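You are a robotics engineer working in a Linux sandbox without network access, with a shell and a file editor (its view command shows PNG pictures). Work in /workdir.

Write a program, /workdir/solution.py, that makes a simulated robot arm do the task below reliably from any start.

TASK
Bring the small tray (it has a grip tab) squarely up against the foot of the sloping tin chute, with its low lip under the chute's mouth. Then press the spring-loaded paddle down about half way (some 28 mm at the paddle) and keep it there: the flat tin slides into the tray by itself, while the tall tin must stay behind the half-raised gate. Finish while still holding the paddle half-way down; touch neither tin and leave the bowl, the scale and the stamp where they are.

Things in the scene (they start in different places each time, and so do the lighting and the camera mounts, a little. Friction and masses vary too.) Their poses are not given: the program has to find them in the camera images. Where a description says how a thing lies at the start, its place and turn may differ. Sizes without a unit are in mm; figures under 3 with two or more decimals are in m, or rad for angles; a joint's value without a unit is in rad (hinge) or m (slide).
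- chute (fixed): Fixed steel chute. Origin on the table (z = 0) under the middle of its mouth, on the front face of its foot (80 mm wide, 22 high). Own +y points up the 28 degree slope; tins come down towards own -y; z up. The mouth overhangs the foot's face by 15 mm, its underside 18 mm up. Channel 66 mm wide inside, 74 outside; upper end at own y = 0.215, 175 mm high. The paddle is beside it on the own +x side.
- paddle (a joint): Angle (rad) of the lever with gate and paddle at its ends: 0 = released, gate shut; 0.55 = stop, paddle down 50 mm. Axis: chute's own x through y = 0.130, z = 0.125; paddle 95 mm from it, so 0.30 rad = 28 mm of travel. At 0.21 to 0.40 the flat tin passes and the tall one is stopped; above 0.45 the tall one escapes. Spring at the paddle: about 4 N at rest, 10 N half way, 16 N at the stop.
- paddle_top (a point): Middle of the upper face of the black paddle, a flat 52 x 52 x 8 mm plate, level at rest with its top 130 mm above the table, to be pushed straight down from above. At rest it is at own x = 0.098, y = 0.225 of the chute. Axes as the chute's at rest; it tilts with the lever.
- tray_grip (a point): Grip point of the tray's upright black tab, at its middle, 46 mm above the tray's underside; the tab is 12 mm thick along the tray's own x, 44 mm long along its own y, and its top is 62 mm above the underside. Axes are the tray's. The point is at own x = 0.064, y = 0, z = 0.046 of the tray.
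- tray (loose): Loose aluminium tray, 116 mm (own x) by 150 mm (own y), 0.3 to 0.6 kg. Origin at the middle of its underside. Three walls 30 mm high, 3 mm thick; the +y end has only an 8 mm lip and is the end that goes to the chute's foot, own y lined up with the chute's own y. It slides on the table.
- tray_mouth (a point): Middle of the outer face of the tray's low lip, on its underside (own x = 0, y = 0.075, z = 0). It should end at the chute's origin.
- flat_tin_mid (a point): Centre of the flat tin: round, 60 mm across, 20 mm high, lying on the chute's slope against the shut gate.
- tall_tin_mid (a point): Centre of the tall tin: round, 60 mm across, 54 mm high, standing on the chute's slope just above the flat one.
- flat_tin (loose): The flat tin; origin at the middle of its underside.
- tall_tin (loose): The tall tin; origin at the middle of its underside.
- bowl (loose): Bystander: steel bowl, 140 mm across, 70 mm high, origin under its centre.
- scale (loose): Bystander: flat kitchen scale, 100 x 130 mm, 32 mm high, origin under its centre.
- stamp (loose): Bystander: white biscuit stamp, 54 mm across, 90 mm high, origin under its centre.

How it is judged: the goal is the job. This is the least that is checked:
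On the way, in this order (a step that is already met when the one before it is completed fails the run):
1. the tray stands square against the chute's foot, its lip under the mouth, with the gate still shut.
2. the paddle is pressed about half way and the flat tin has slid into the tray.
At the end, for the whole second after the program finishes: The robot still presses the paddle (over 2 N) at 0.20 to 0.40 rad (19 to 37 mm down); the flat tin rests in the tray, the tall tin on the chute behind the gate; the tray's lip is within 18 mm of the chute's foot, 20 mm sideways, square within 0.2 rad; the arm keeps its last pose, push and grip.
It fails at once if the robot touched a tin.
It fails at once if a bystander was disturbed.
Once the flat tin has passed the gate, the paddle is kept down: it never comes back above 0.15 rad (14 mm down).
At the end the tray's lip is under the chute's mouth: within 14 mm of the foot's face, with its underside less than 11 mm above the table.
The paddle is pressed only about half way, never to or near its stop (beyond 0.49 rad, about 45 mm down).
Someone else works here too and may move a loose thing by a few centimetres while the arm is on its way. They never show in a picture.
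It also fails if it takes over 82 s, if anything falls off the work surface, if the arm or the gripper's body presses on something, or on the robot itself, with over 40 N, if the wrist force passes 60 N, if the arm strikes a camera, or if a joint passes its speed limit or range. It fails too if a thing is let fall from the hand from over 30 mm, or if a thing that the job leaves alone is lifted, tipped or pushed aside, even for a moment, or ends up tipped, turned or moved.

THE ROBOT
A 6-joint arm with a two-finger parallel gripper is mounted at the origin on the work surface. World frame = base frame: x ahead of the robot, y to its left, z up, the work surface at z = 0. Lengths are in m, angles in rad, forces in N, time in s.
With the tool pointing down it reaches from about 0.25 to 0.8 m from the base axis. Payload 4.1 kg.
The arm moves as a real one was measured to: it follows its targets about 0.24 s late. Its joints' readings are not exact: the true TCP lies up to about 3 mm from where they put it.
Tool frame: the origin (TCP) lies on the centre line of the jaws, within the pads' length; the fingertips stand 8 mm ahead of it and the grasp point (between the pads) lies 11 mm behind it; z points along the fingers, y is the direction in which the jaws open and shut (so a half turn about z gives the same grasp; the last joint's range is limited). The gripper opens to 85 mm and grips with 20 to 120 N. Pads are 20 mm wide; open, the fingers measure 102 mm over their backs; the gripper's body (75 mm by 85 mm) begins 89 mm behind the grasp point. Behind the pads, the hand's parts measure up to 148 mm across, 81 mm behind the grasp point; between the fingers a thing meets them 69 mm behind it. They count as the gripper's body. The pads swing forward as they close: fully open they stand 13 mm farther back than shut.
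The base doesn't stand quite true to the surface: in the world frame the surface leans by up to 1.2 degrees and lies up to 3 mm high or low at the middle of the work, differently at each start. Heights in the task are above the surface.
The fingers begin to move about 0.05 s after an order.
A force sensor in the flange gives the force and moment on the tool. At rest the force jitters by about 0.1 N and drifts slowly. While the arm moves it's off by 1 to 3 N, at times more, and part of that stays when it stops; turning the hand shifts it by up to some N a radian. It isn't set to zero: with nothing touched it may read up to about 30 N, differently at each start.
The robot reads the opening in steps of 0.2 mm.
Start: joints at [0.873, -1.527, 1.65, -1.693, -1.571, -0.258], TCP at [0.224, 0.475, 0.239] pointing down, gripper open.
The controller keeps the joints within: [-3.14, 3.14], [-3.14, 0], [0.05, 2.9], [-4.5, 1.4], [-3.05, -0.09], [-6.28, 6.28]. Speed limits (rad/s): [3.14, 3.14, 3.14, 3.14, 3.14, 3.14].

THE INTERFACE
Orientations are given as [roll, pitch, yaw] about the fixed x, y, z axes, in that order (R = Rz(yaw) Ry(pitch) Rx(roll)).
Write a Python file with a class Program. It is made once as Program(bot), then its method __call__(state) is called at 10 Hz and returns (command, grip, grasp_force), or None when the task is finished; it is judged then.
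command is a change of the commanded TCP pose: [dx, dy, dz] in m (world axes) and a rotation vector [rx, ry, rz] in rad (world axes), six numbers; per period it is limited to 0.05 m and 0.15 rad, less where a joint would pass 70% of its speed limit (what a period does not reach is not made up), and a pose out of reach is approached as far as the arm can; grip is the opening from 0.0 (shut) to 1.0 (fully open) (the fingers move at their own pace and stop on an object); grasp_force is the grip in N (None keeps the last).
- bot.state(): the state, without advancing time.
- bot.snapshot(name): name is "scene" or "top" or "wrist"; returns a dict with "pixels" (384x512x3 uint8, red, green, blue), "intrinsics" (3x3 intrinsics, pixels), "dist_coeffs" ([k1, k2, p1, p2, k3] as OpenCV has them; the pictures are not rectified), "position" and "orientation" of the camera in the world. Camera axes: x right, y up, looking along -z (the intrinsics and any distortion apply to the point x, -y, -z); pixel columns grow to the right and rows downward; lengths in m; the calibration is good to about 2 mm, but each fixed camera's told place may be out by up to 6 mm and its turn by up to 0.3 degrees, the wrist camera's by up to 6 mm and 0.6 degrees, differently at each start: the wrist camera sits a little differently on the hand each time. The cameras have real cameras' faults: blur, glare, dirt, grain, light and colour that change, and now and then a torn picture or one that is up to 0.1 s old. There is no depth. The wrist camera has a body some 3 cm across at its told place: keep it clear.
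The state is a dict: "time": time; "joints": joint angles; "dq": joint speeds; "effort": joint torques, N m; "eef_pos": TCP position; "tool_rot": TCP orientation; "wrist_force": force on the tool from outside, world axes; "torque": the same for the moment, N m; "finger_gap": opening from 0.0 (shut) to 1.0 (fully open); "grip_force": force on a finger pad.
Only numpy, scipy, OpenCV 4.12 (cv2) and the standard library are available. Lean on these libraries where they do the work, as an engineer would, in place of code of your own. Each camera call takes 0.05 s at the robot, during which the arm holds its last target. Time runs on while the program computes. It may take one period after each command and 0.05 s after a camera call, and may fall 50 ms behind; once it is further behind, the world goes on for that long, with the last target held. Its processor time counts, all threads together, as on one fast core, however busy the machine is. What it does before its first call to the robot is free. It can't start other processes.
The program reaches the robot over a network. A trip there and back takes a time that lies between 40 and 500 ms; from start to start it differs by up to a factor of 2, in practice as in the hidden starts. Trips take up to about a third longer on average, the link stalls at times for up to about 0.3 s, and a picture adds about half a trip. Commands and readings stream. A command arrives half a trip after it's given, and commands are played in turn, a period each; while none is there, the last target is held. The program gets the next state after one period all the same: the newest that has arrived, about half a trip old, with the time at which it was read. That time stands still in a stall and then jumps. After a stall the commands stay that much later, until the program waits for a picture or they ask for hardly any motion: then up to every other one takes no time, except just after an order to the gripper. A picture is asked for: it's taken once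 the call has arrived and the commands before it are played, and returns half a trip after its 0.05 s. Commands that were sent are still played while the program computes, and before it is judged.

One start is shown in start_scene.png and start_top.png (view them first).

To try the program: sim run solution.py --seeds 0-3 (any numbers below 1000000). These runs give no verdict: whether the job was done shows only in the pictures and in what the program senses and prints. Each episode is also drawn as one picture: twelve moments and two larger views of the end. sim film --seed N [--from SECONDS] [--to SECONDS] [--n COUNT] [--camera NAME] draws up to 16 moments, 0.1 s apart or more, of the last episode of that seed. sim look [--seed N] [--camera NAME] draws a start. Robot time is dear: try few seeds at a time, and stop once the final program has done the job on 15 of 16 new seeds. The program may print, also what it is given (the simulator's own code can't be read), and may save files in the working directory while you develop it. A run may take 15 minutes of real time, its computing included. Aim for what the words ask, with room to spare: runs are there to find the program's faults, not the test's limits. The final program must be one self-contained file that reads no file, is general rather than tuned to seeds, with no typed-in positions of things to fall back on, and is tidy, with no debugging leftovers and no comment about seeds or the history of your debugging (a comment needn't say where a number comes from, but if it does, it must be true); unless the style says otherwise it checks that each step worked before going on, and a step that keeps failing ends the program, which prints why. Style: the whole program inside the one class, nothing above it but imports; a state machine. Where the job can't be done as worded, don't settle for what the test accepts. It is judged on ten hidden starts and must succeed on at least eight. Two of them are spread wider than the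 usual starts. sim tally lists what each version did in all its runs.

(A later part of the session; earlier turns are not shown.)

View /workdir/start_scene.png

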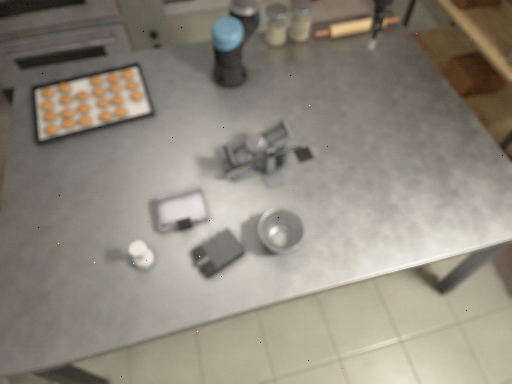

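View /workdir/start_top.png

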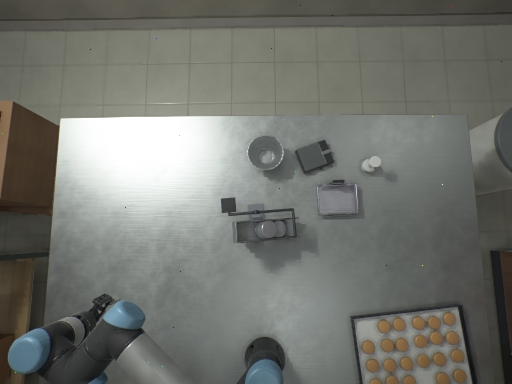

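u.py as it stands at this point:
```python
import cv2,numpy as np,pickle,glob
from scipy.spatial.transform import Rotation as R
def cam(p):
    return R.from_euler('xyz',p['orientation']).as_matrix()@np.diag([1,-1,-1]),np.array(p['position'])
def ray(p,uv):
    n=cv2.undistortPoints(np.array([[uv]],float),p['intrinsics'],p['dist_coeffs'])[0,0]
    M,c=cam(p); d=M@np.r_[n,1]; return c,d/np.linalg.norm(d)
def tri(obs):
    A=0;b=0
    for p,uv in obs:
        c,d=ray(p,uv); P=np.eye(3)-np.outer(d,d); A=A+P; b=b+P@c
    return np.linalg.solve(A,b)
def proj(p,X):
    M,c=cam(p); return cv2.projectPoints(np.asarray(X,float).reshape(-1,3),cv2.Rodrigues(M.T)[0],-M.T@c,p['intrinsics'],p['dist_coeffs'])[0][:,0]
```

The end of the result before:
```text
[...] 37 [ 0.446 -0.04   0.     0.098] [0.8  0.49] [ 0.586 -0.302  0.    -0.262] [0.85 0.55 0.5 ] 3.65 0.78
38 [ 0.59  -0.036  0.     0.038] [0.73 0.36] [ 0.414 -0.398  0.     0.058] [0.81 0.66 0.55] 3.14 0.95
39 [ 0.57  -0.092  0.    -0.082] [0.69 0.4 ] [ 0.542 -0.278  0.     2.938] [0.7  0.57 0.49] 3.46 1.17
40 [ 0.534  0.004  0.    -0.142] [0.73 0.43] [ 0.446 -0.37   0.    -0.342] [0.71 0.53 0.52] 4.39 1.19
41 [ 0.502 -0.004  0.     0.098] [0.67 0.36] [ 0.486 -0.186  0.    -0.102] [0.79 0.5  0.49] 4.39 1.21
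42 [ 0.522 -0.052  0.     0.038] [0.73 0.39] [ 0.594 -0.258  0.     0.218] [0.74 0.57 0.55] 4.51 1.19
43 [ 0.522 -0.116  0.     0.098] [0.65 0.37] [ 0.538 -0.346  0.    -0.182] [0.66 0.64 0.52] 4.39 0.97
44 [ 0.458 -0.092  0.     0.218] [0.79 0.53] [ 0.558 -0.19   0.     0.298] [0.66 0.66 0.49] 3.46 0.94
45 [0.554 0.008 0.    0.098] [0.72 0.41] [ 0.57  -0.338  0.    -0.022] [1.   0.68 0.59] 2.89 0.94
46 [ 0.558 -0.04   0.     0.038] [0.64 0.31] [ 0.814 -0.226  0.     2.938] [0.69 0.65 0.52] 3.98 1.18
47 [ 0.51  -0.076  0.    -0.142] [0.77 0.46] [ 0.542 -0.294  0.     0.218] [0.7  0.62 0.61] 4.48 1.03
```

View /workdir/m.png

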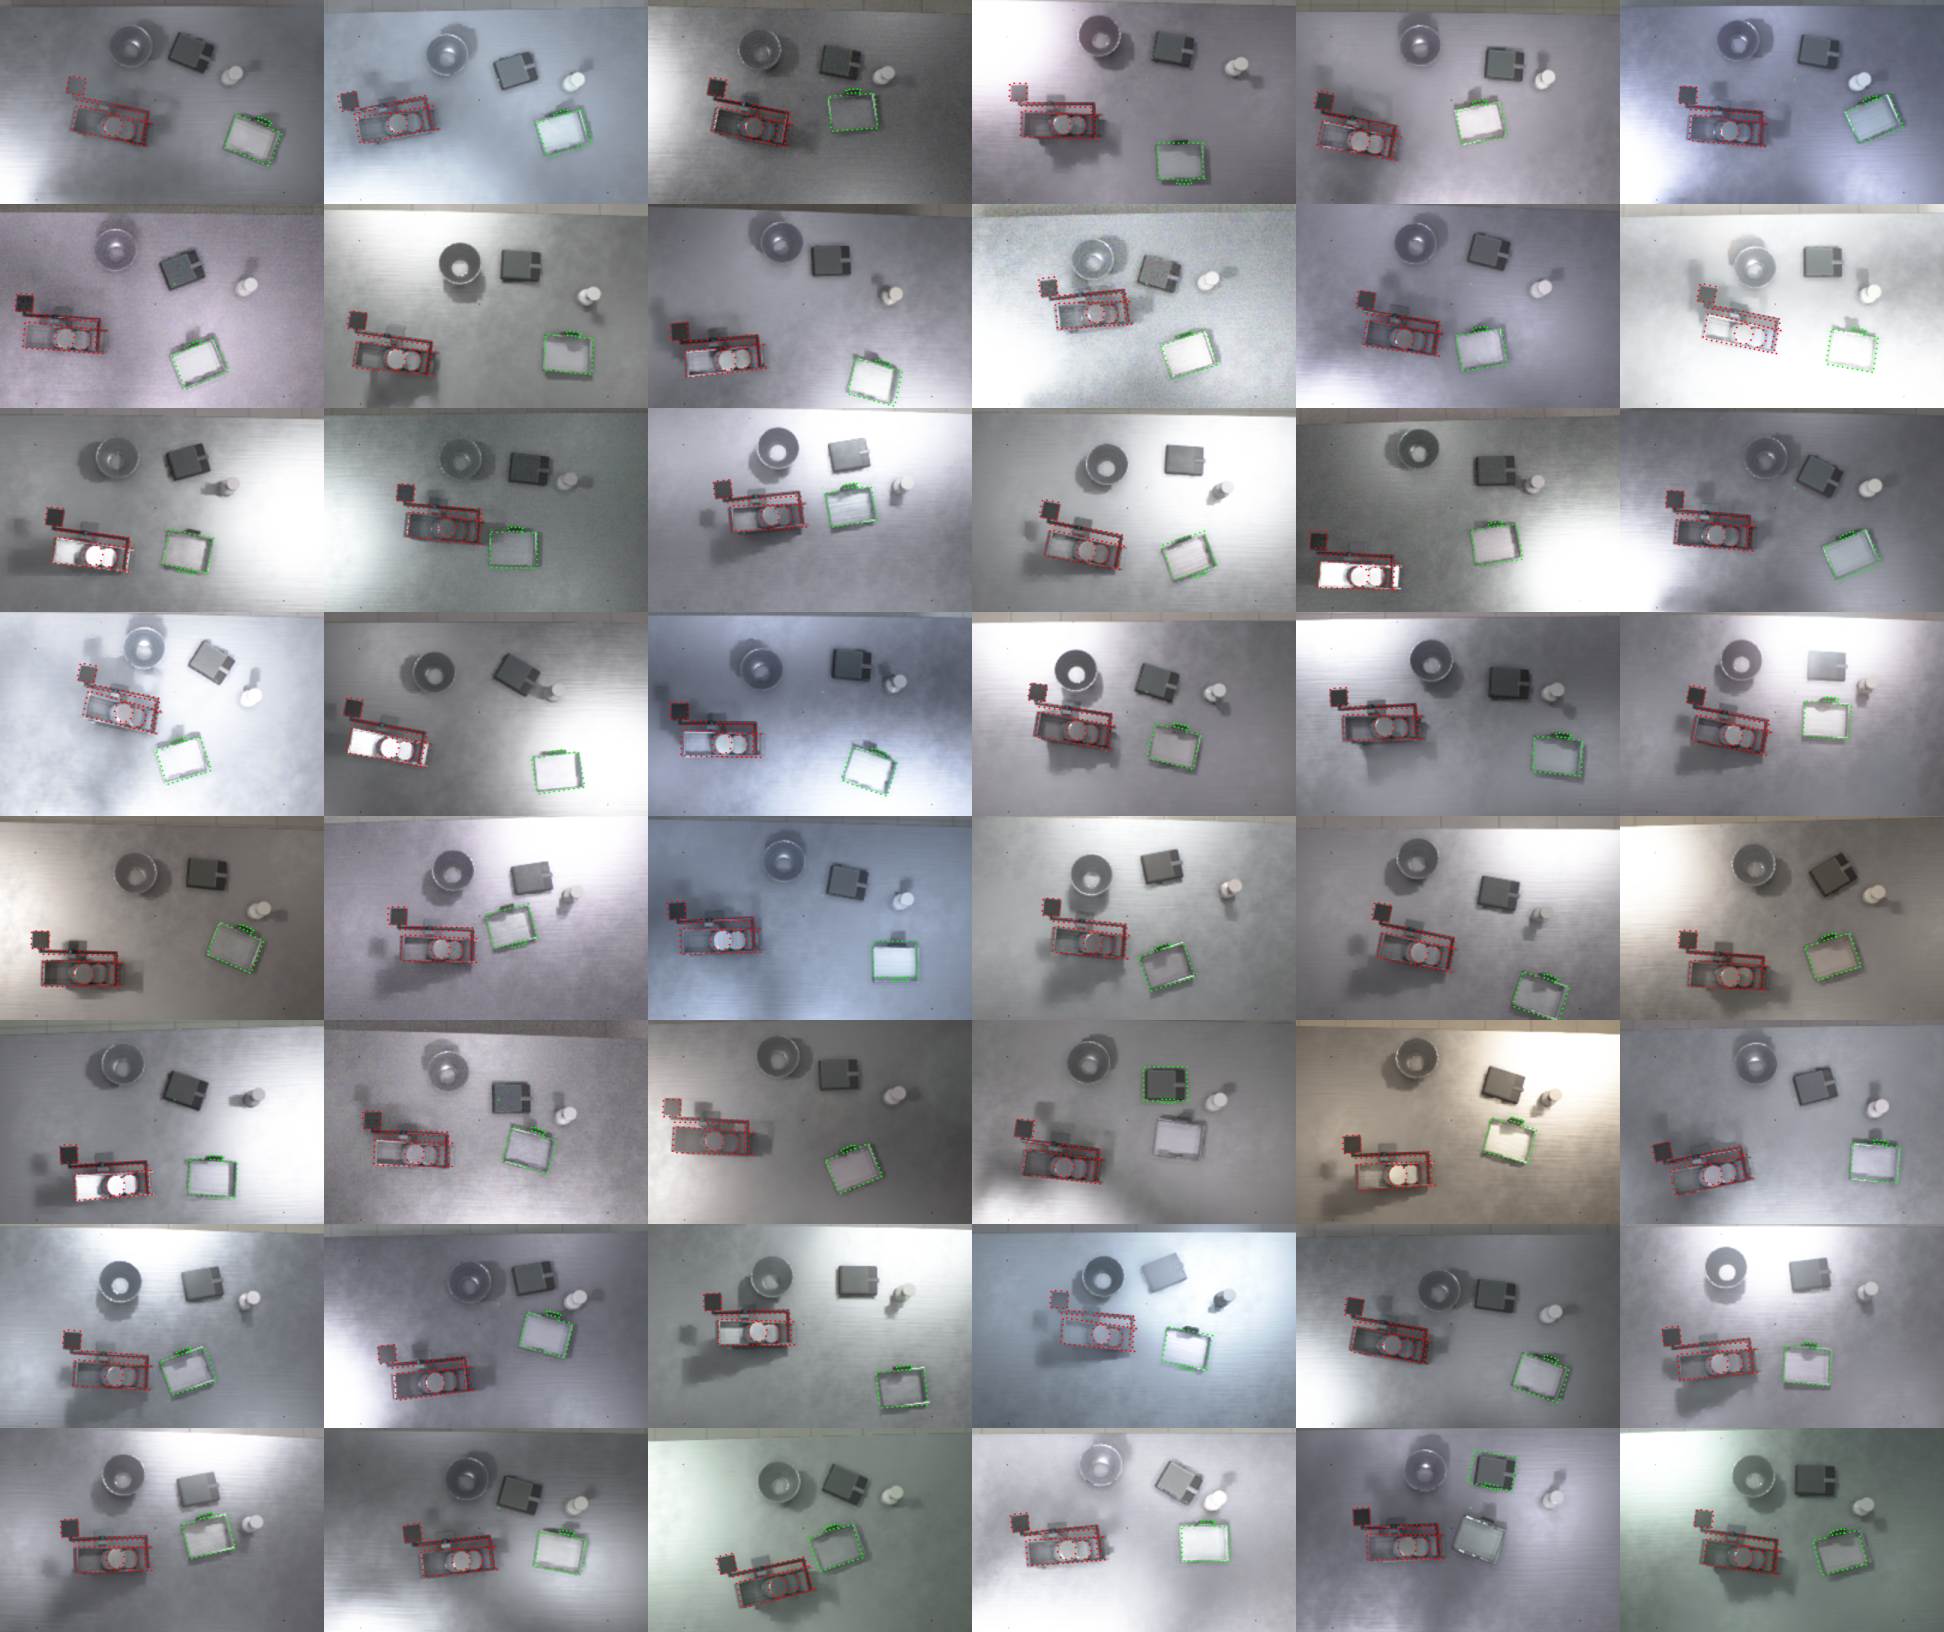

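```bash
cd /workdir; cat vis.py > probe.py; cat >> probe.py <<'E'
import pickle,time
R=Rotation
class Program:
    def __init__(s,bot):
        s.bot=bot; s.g=s.run(); s.d=[]; s.tag=str(int(time.time()*10)); s.grip=1.0
    def snap(s,n,tag=''):
        p=s.bot.snapshot(n); p['name']=n; p['tag']=tag; p['state']=s.bot.state(); s.d.append(p); return p
    def go(s,p,r):
        p0=s.p.copy(); r0=s.r; n=int(max(np.linalg.norm(p-p0)/0.025,(r*r0.inv()).magnitude()/0.09,4))+1
        rv=(r*r0.inv()).as_rotvec(); a=0
        for i in range(n):
            b=(1-np.cos(np.pi*(i+1)/n))/2
            yield np.r_[(p-p0)*(b-a),rv*(b-a)],s.grip,None
            a=b
        s.p=p; s.r=r
        for i in range(7): yield np.zeros(6),s.grip,None
    def run(s):
        st=s.st
        s.p=np.array(st['eef_pos']); s.r=R.from_euler('xyz',st['tool_rot'])
        v=Vis.view(s.snap('top')); s.snap('scene'); p=s.snap('wrist')
        print('cam in tool',s.r.inv().apply(p['position']-s.p),(s.r.inv()*R.from_euler('xyz',p['orientation'])).as_euler('xyz'))
        c=Vis.search(v,Vis.chute_model(),(.3,-.3),(.7,.25),np.arange(-.5,.5,.03))[0][0]
        t=Vis.search(v,Vis.tray_model(),(.3,-.5),(.68,-.1),np.arange(-.7,.7,.03))[0][0]
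        print(c,t); s.d[0]['c']=c; s.d[0]['t']=t
        at=lambda P,q:R.from_euler('z',P[3]).apply(q)+P[:3]
        dn=lambda y:R.from_euler('xyz',[np.pi,0,y])
        yield from s.go(s.p+[.03,-.03,.08],s.r)
        for q,y in [((-.005,.15,.30),0),((-.005,.05,.30),0),((0,.06,.33),np.pi/2),((.064,-.04,.24),np.pi/2)]:
            yield from s.go(at(c,q),dn(c[3]+y)); s.snap('wrist','c')
        yield from s.go(at(t,(0,-.05,.22)),dn(t[3]+np.pi/2)); s.snap('wrist','t')
        s.grip=.45
        yield from s.go(at(t,(.064,-.03,.16)),dn(t[3]+np.pi/2)); s.snap('wrist','t')
        yield from s.go(at(t,(.064,0,.095)),dn(t[3]+np.pi/2)); s.snap('wrist','t'); s.snap('top'); s.snap('scene')
        pickle.dump(s.d,open(f'/workdir/data/q{s.tag}.pkl','wb'))
    def __call__(s,st):
        s.st=st
        return next(s.g,None)
E
for s in 1 5 13; do sim run probe.py --seeds $s; done
python3 -c "
from u import *
rows=[]
for f in sorted(glob.glob('data/q*')):
    d=pickle.load(open(f,'rb')); im=[p['pixels'][...,::-1] for p in d if p['tag']]+[d[2]['pixels'][...,::-1]]
    rows+=[np.hstack(im[:4]),np.hstack(im[4:])]
cv2.imwrite('m.png',np.vstack(rows))"
```

View /workdir/m.png

```text
seed 1: ran (18.41 s, 0.43 s of it while the program computed)
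  peaks (forces smoothed over 0.04 s; joint_speed as a share of its limit): {'wrist_N': 1.4, 'joint_speed': 0.41}
  printed:
    cam in tool [ 0.07056048 -0.02358896 -0.17983875] [2.90367168e+00 2.44047777e-04 1.57009836e+00]
    [0.556 0.092 0.    0.19 ] [ 0.508 -0.344  0.     0.23 ]
seed 1 drawn, picture: /workdir/pics/film_2_1.png
1 run
seed 5: ran (18.17 s, 0.67 s of it while the program computed)
  peaks (forces smoothed over 0.04 s; joint_speed as a share of its limit): {'wrist_N': 1.39, 'joint_speed': 0.41}
  printed:
    cam in tool [ 0.07056421 -0.02358502 -0.17983129] [2.90365719e+00 2.52837354e-04 1.57012232e+00]
    [ 0.5   -0.032  0.    -0.08 ] [ 0.544 -0.408  0.     0.38 ]
seed 5 drawn, picture: /workdir/pics/film_3_5.png
1 run
seed 13: ran (17.02 s, 0.5 s of it while the program computed)
  peaks (forces smoothed over 0.04 s; joint_speed as a share of its limit): {'wrist_N': 1.38, 'joint_speed': 0.41}; upsets: ['tray was moved 32 mm at 10.5 s']
  printed:
    cam in tool [ 0.07055939 -0.02359115 -0.17984244] [2.90369490e+00 2.50218179e-04 1.57011043e+00]
    [ 0.536 -0.06   0.    -0.11 ] [ 0.484 -0.176  0.    -0.07 ]
seed 13 drawn, picture: /workdir/pics/film_4_13.png
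1 run
```

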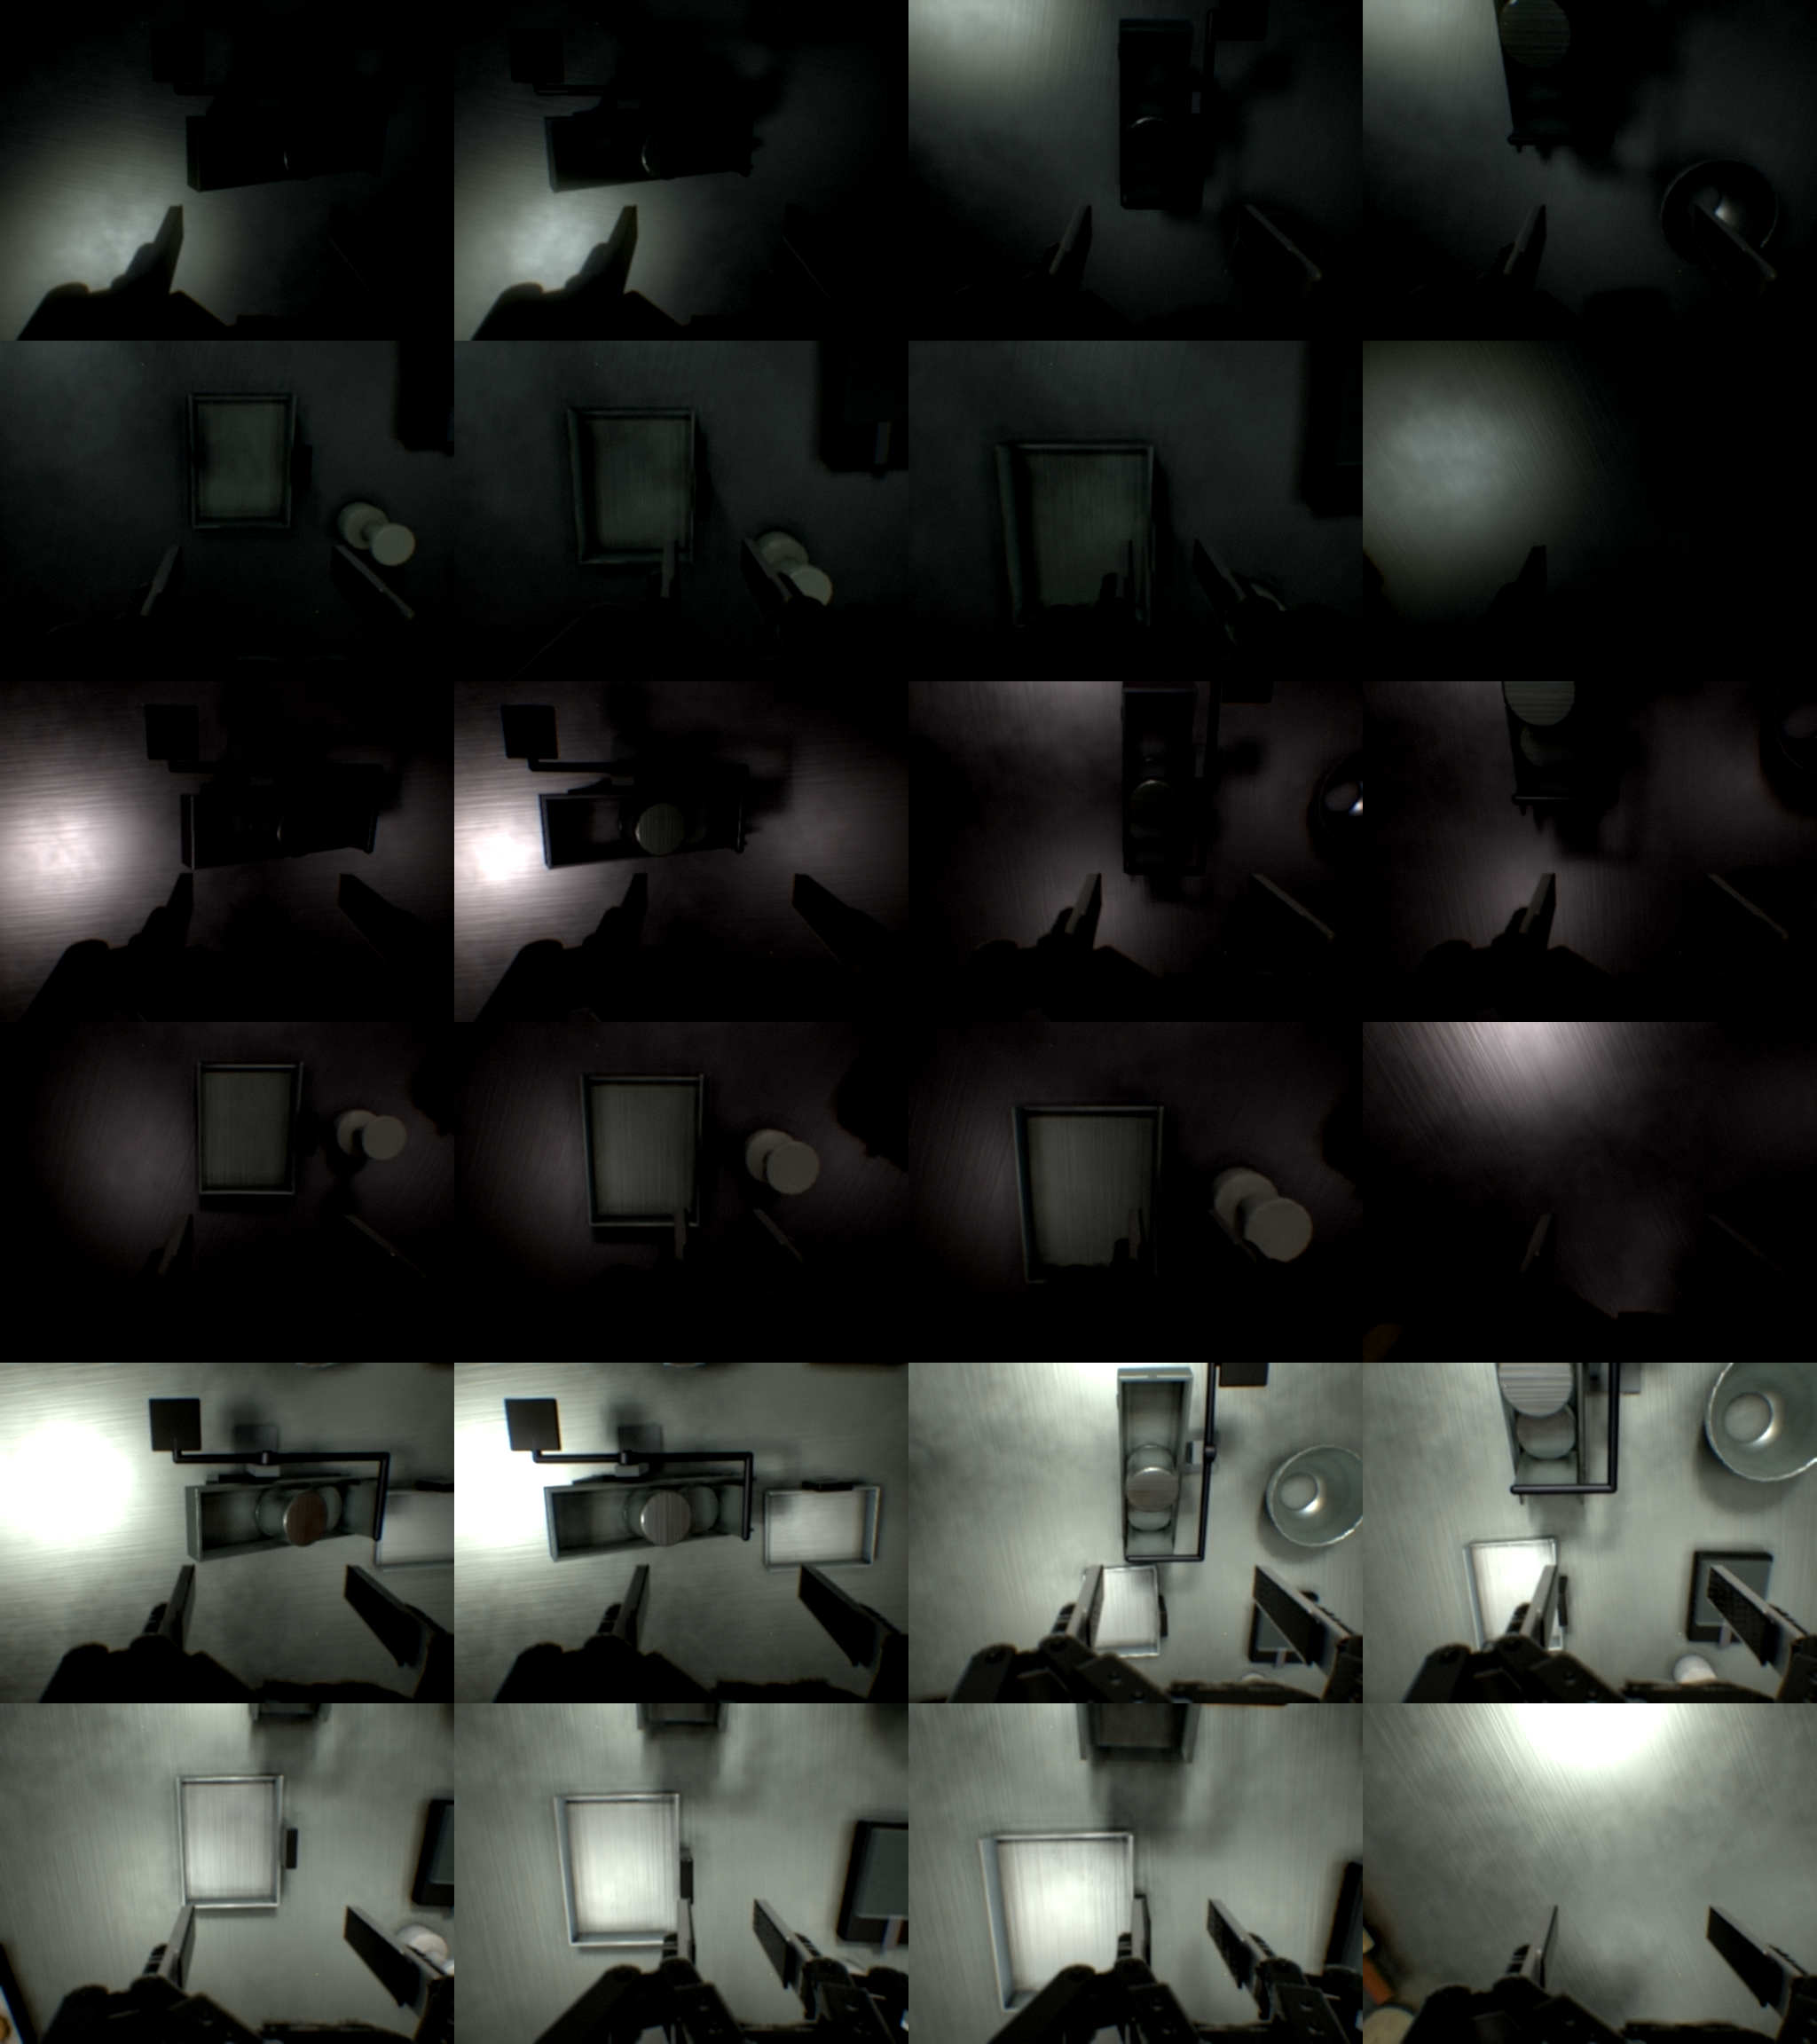

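```bash
cd /workdir; python3 -c "
from u import *
rows=[]
for f in sorted(glob.glob('data/q*'))[:2]:
    d=pickle.load(open(f,'rb')); im=[p['pixels'][...,::-1] for p in d if p['tag']]
    print([np.percentile(i,[5,25,50,95]) for i in im])
    im=[np.clip(55*np.log(1+cv2.GaussianBlur(i.astype('f4').mean(2),(0,0),.7)),0,255).astype('u1') for i in im]
    rows+=[np.hstack([im[1],im[2],im[3]]),np.hstack(im[4:])]
cv2.imwrite('m.png',np.vstack(rows))
im=[p['pixels'][...,::-1] for f in sorted(glob.glob('data/q*')) for p in pickle.load(open(f,'rb'))[-2:]]
cv2.imwrite('m2.png',np.vstack([np.hstack(im[::2]),np.hstack(im[1::2])]))
"
```

View /workdir/m.png

View /workdir/m2.png

```text
[array([  0.,   0.,   0., 106.]), array([  0.,   0.,   1., 121.]), array([  0.,   0.,   7., 105.]), array([ 0.,  0., 10., 79.]), array([ 0.,  0., 10., 39.]), array([ 0.,  0., 11., 35.]), array([ 0.,  0., 14., 35.])]
[array([  0.,   0.,   1., 166.]), array([  0.,   0.,   7., 170.]), array([ 0.,  0.,  4., 52.]), array([ 0.,  0.,  2., 41.]), array([ 0.,  0.,  1., 42.]), array([ 0.,  0.,  4., 47.]), array([ 0.,  0.,  7., 47.])]
```

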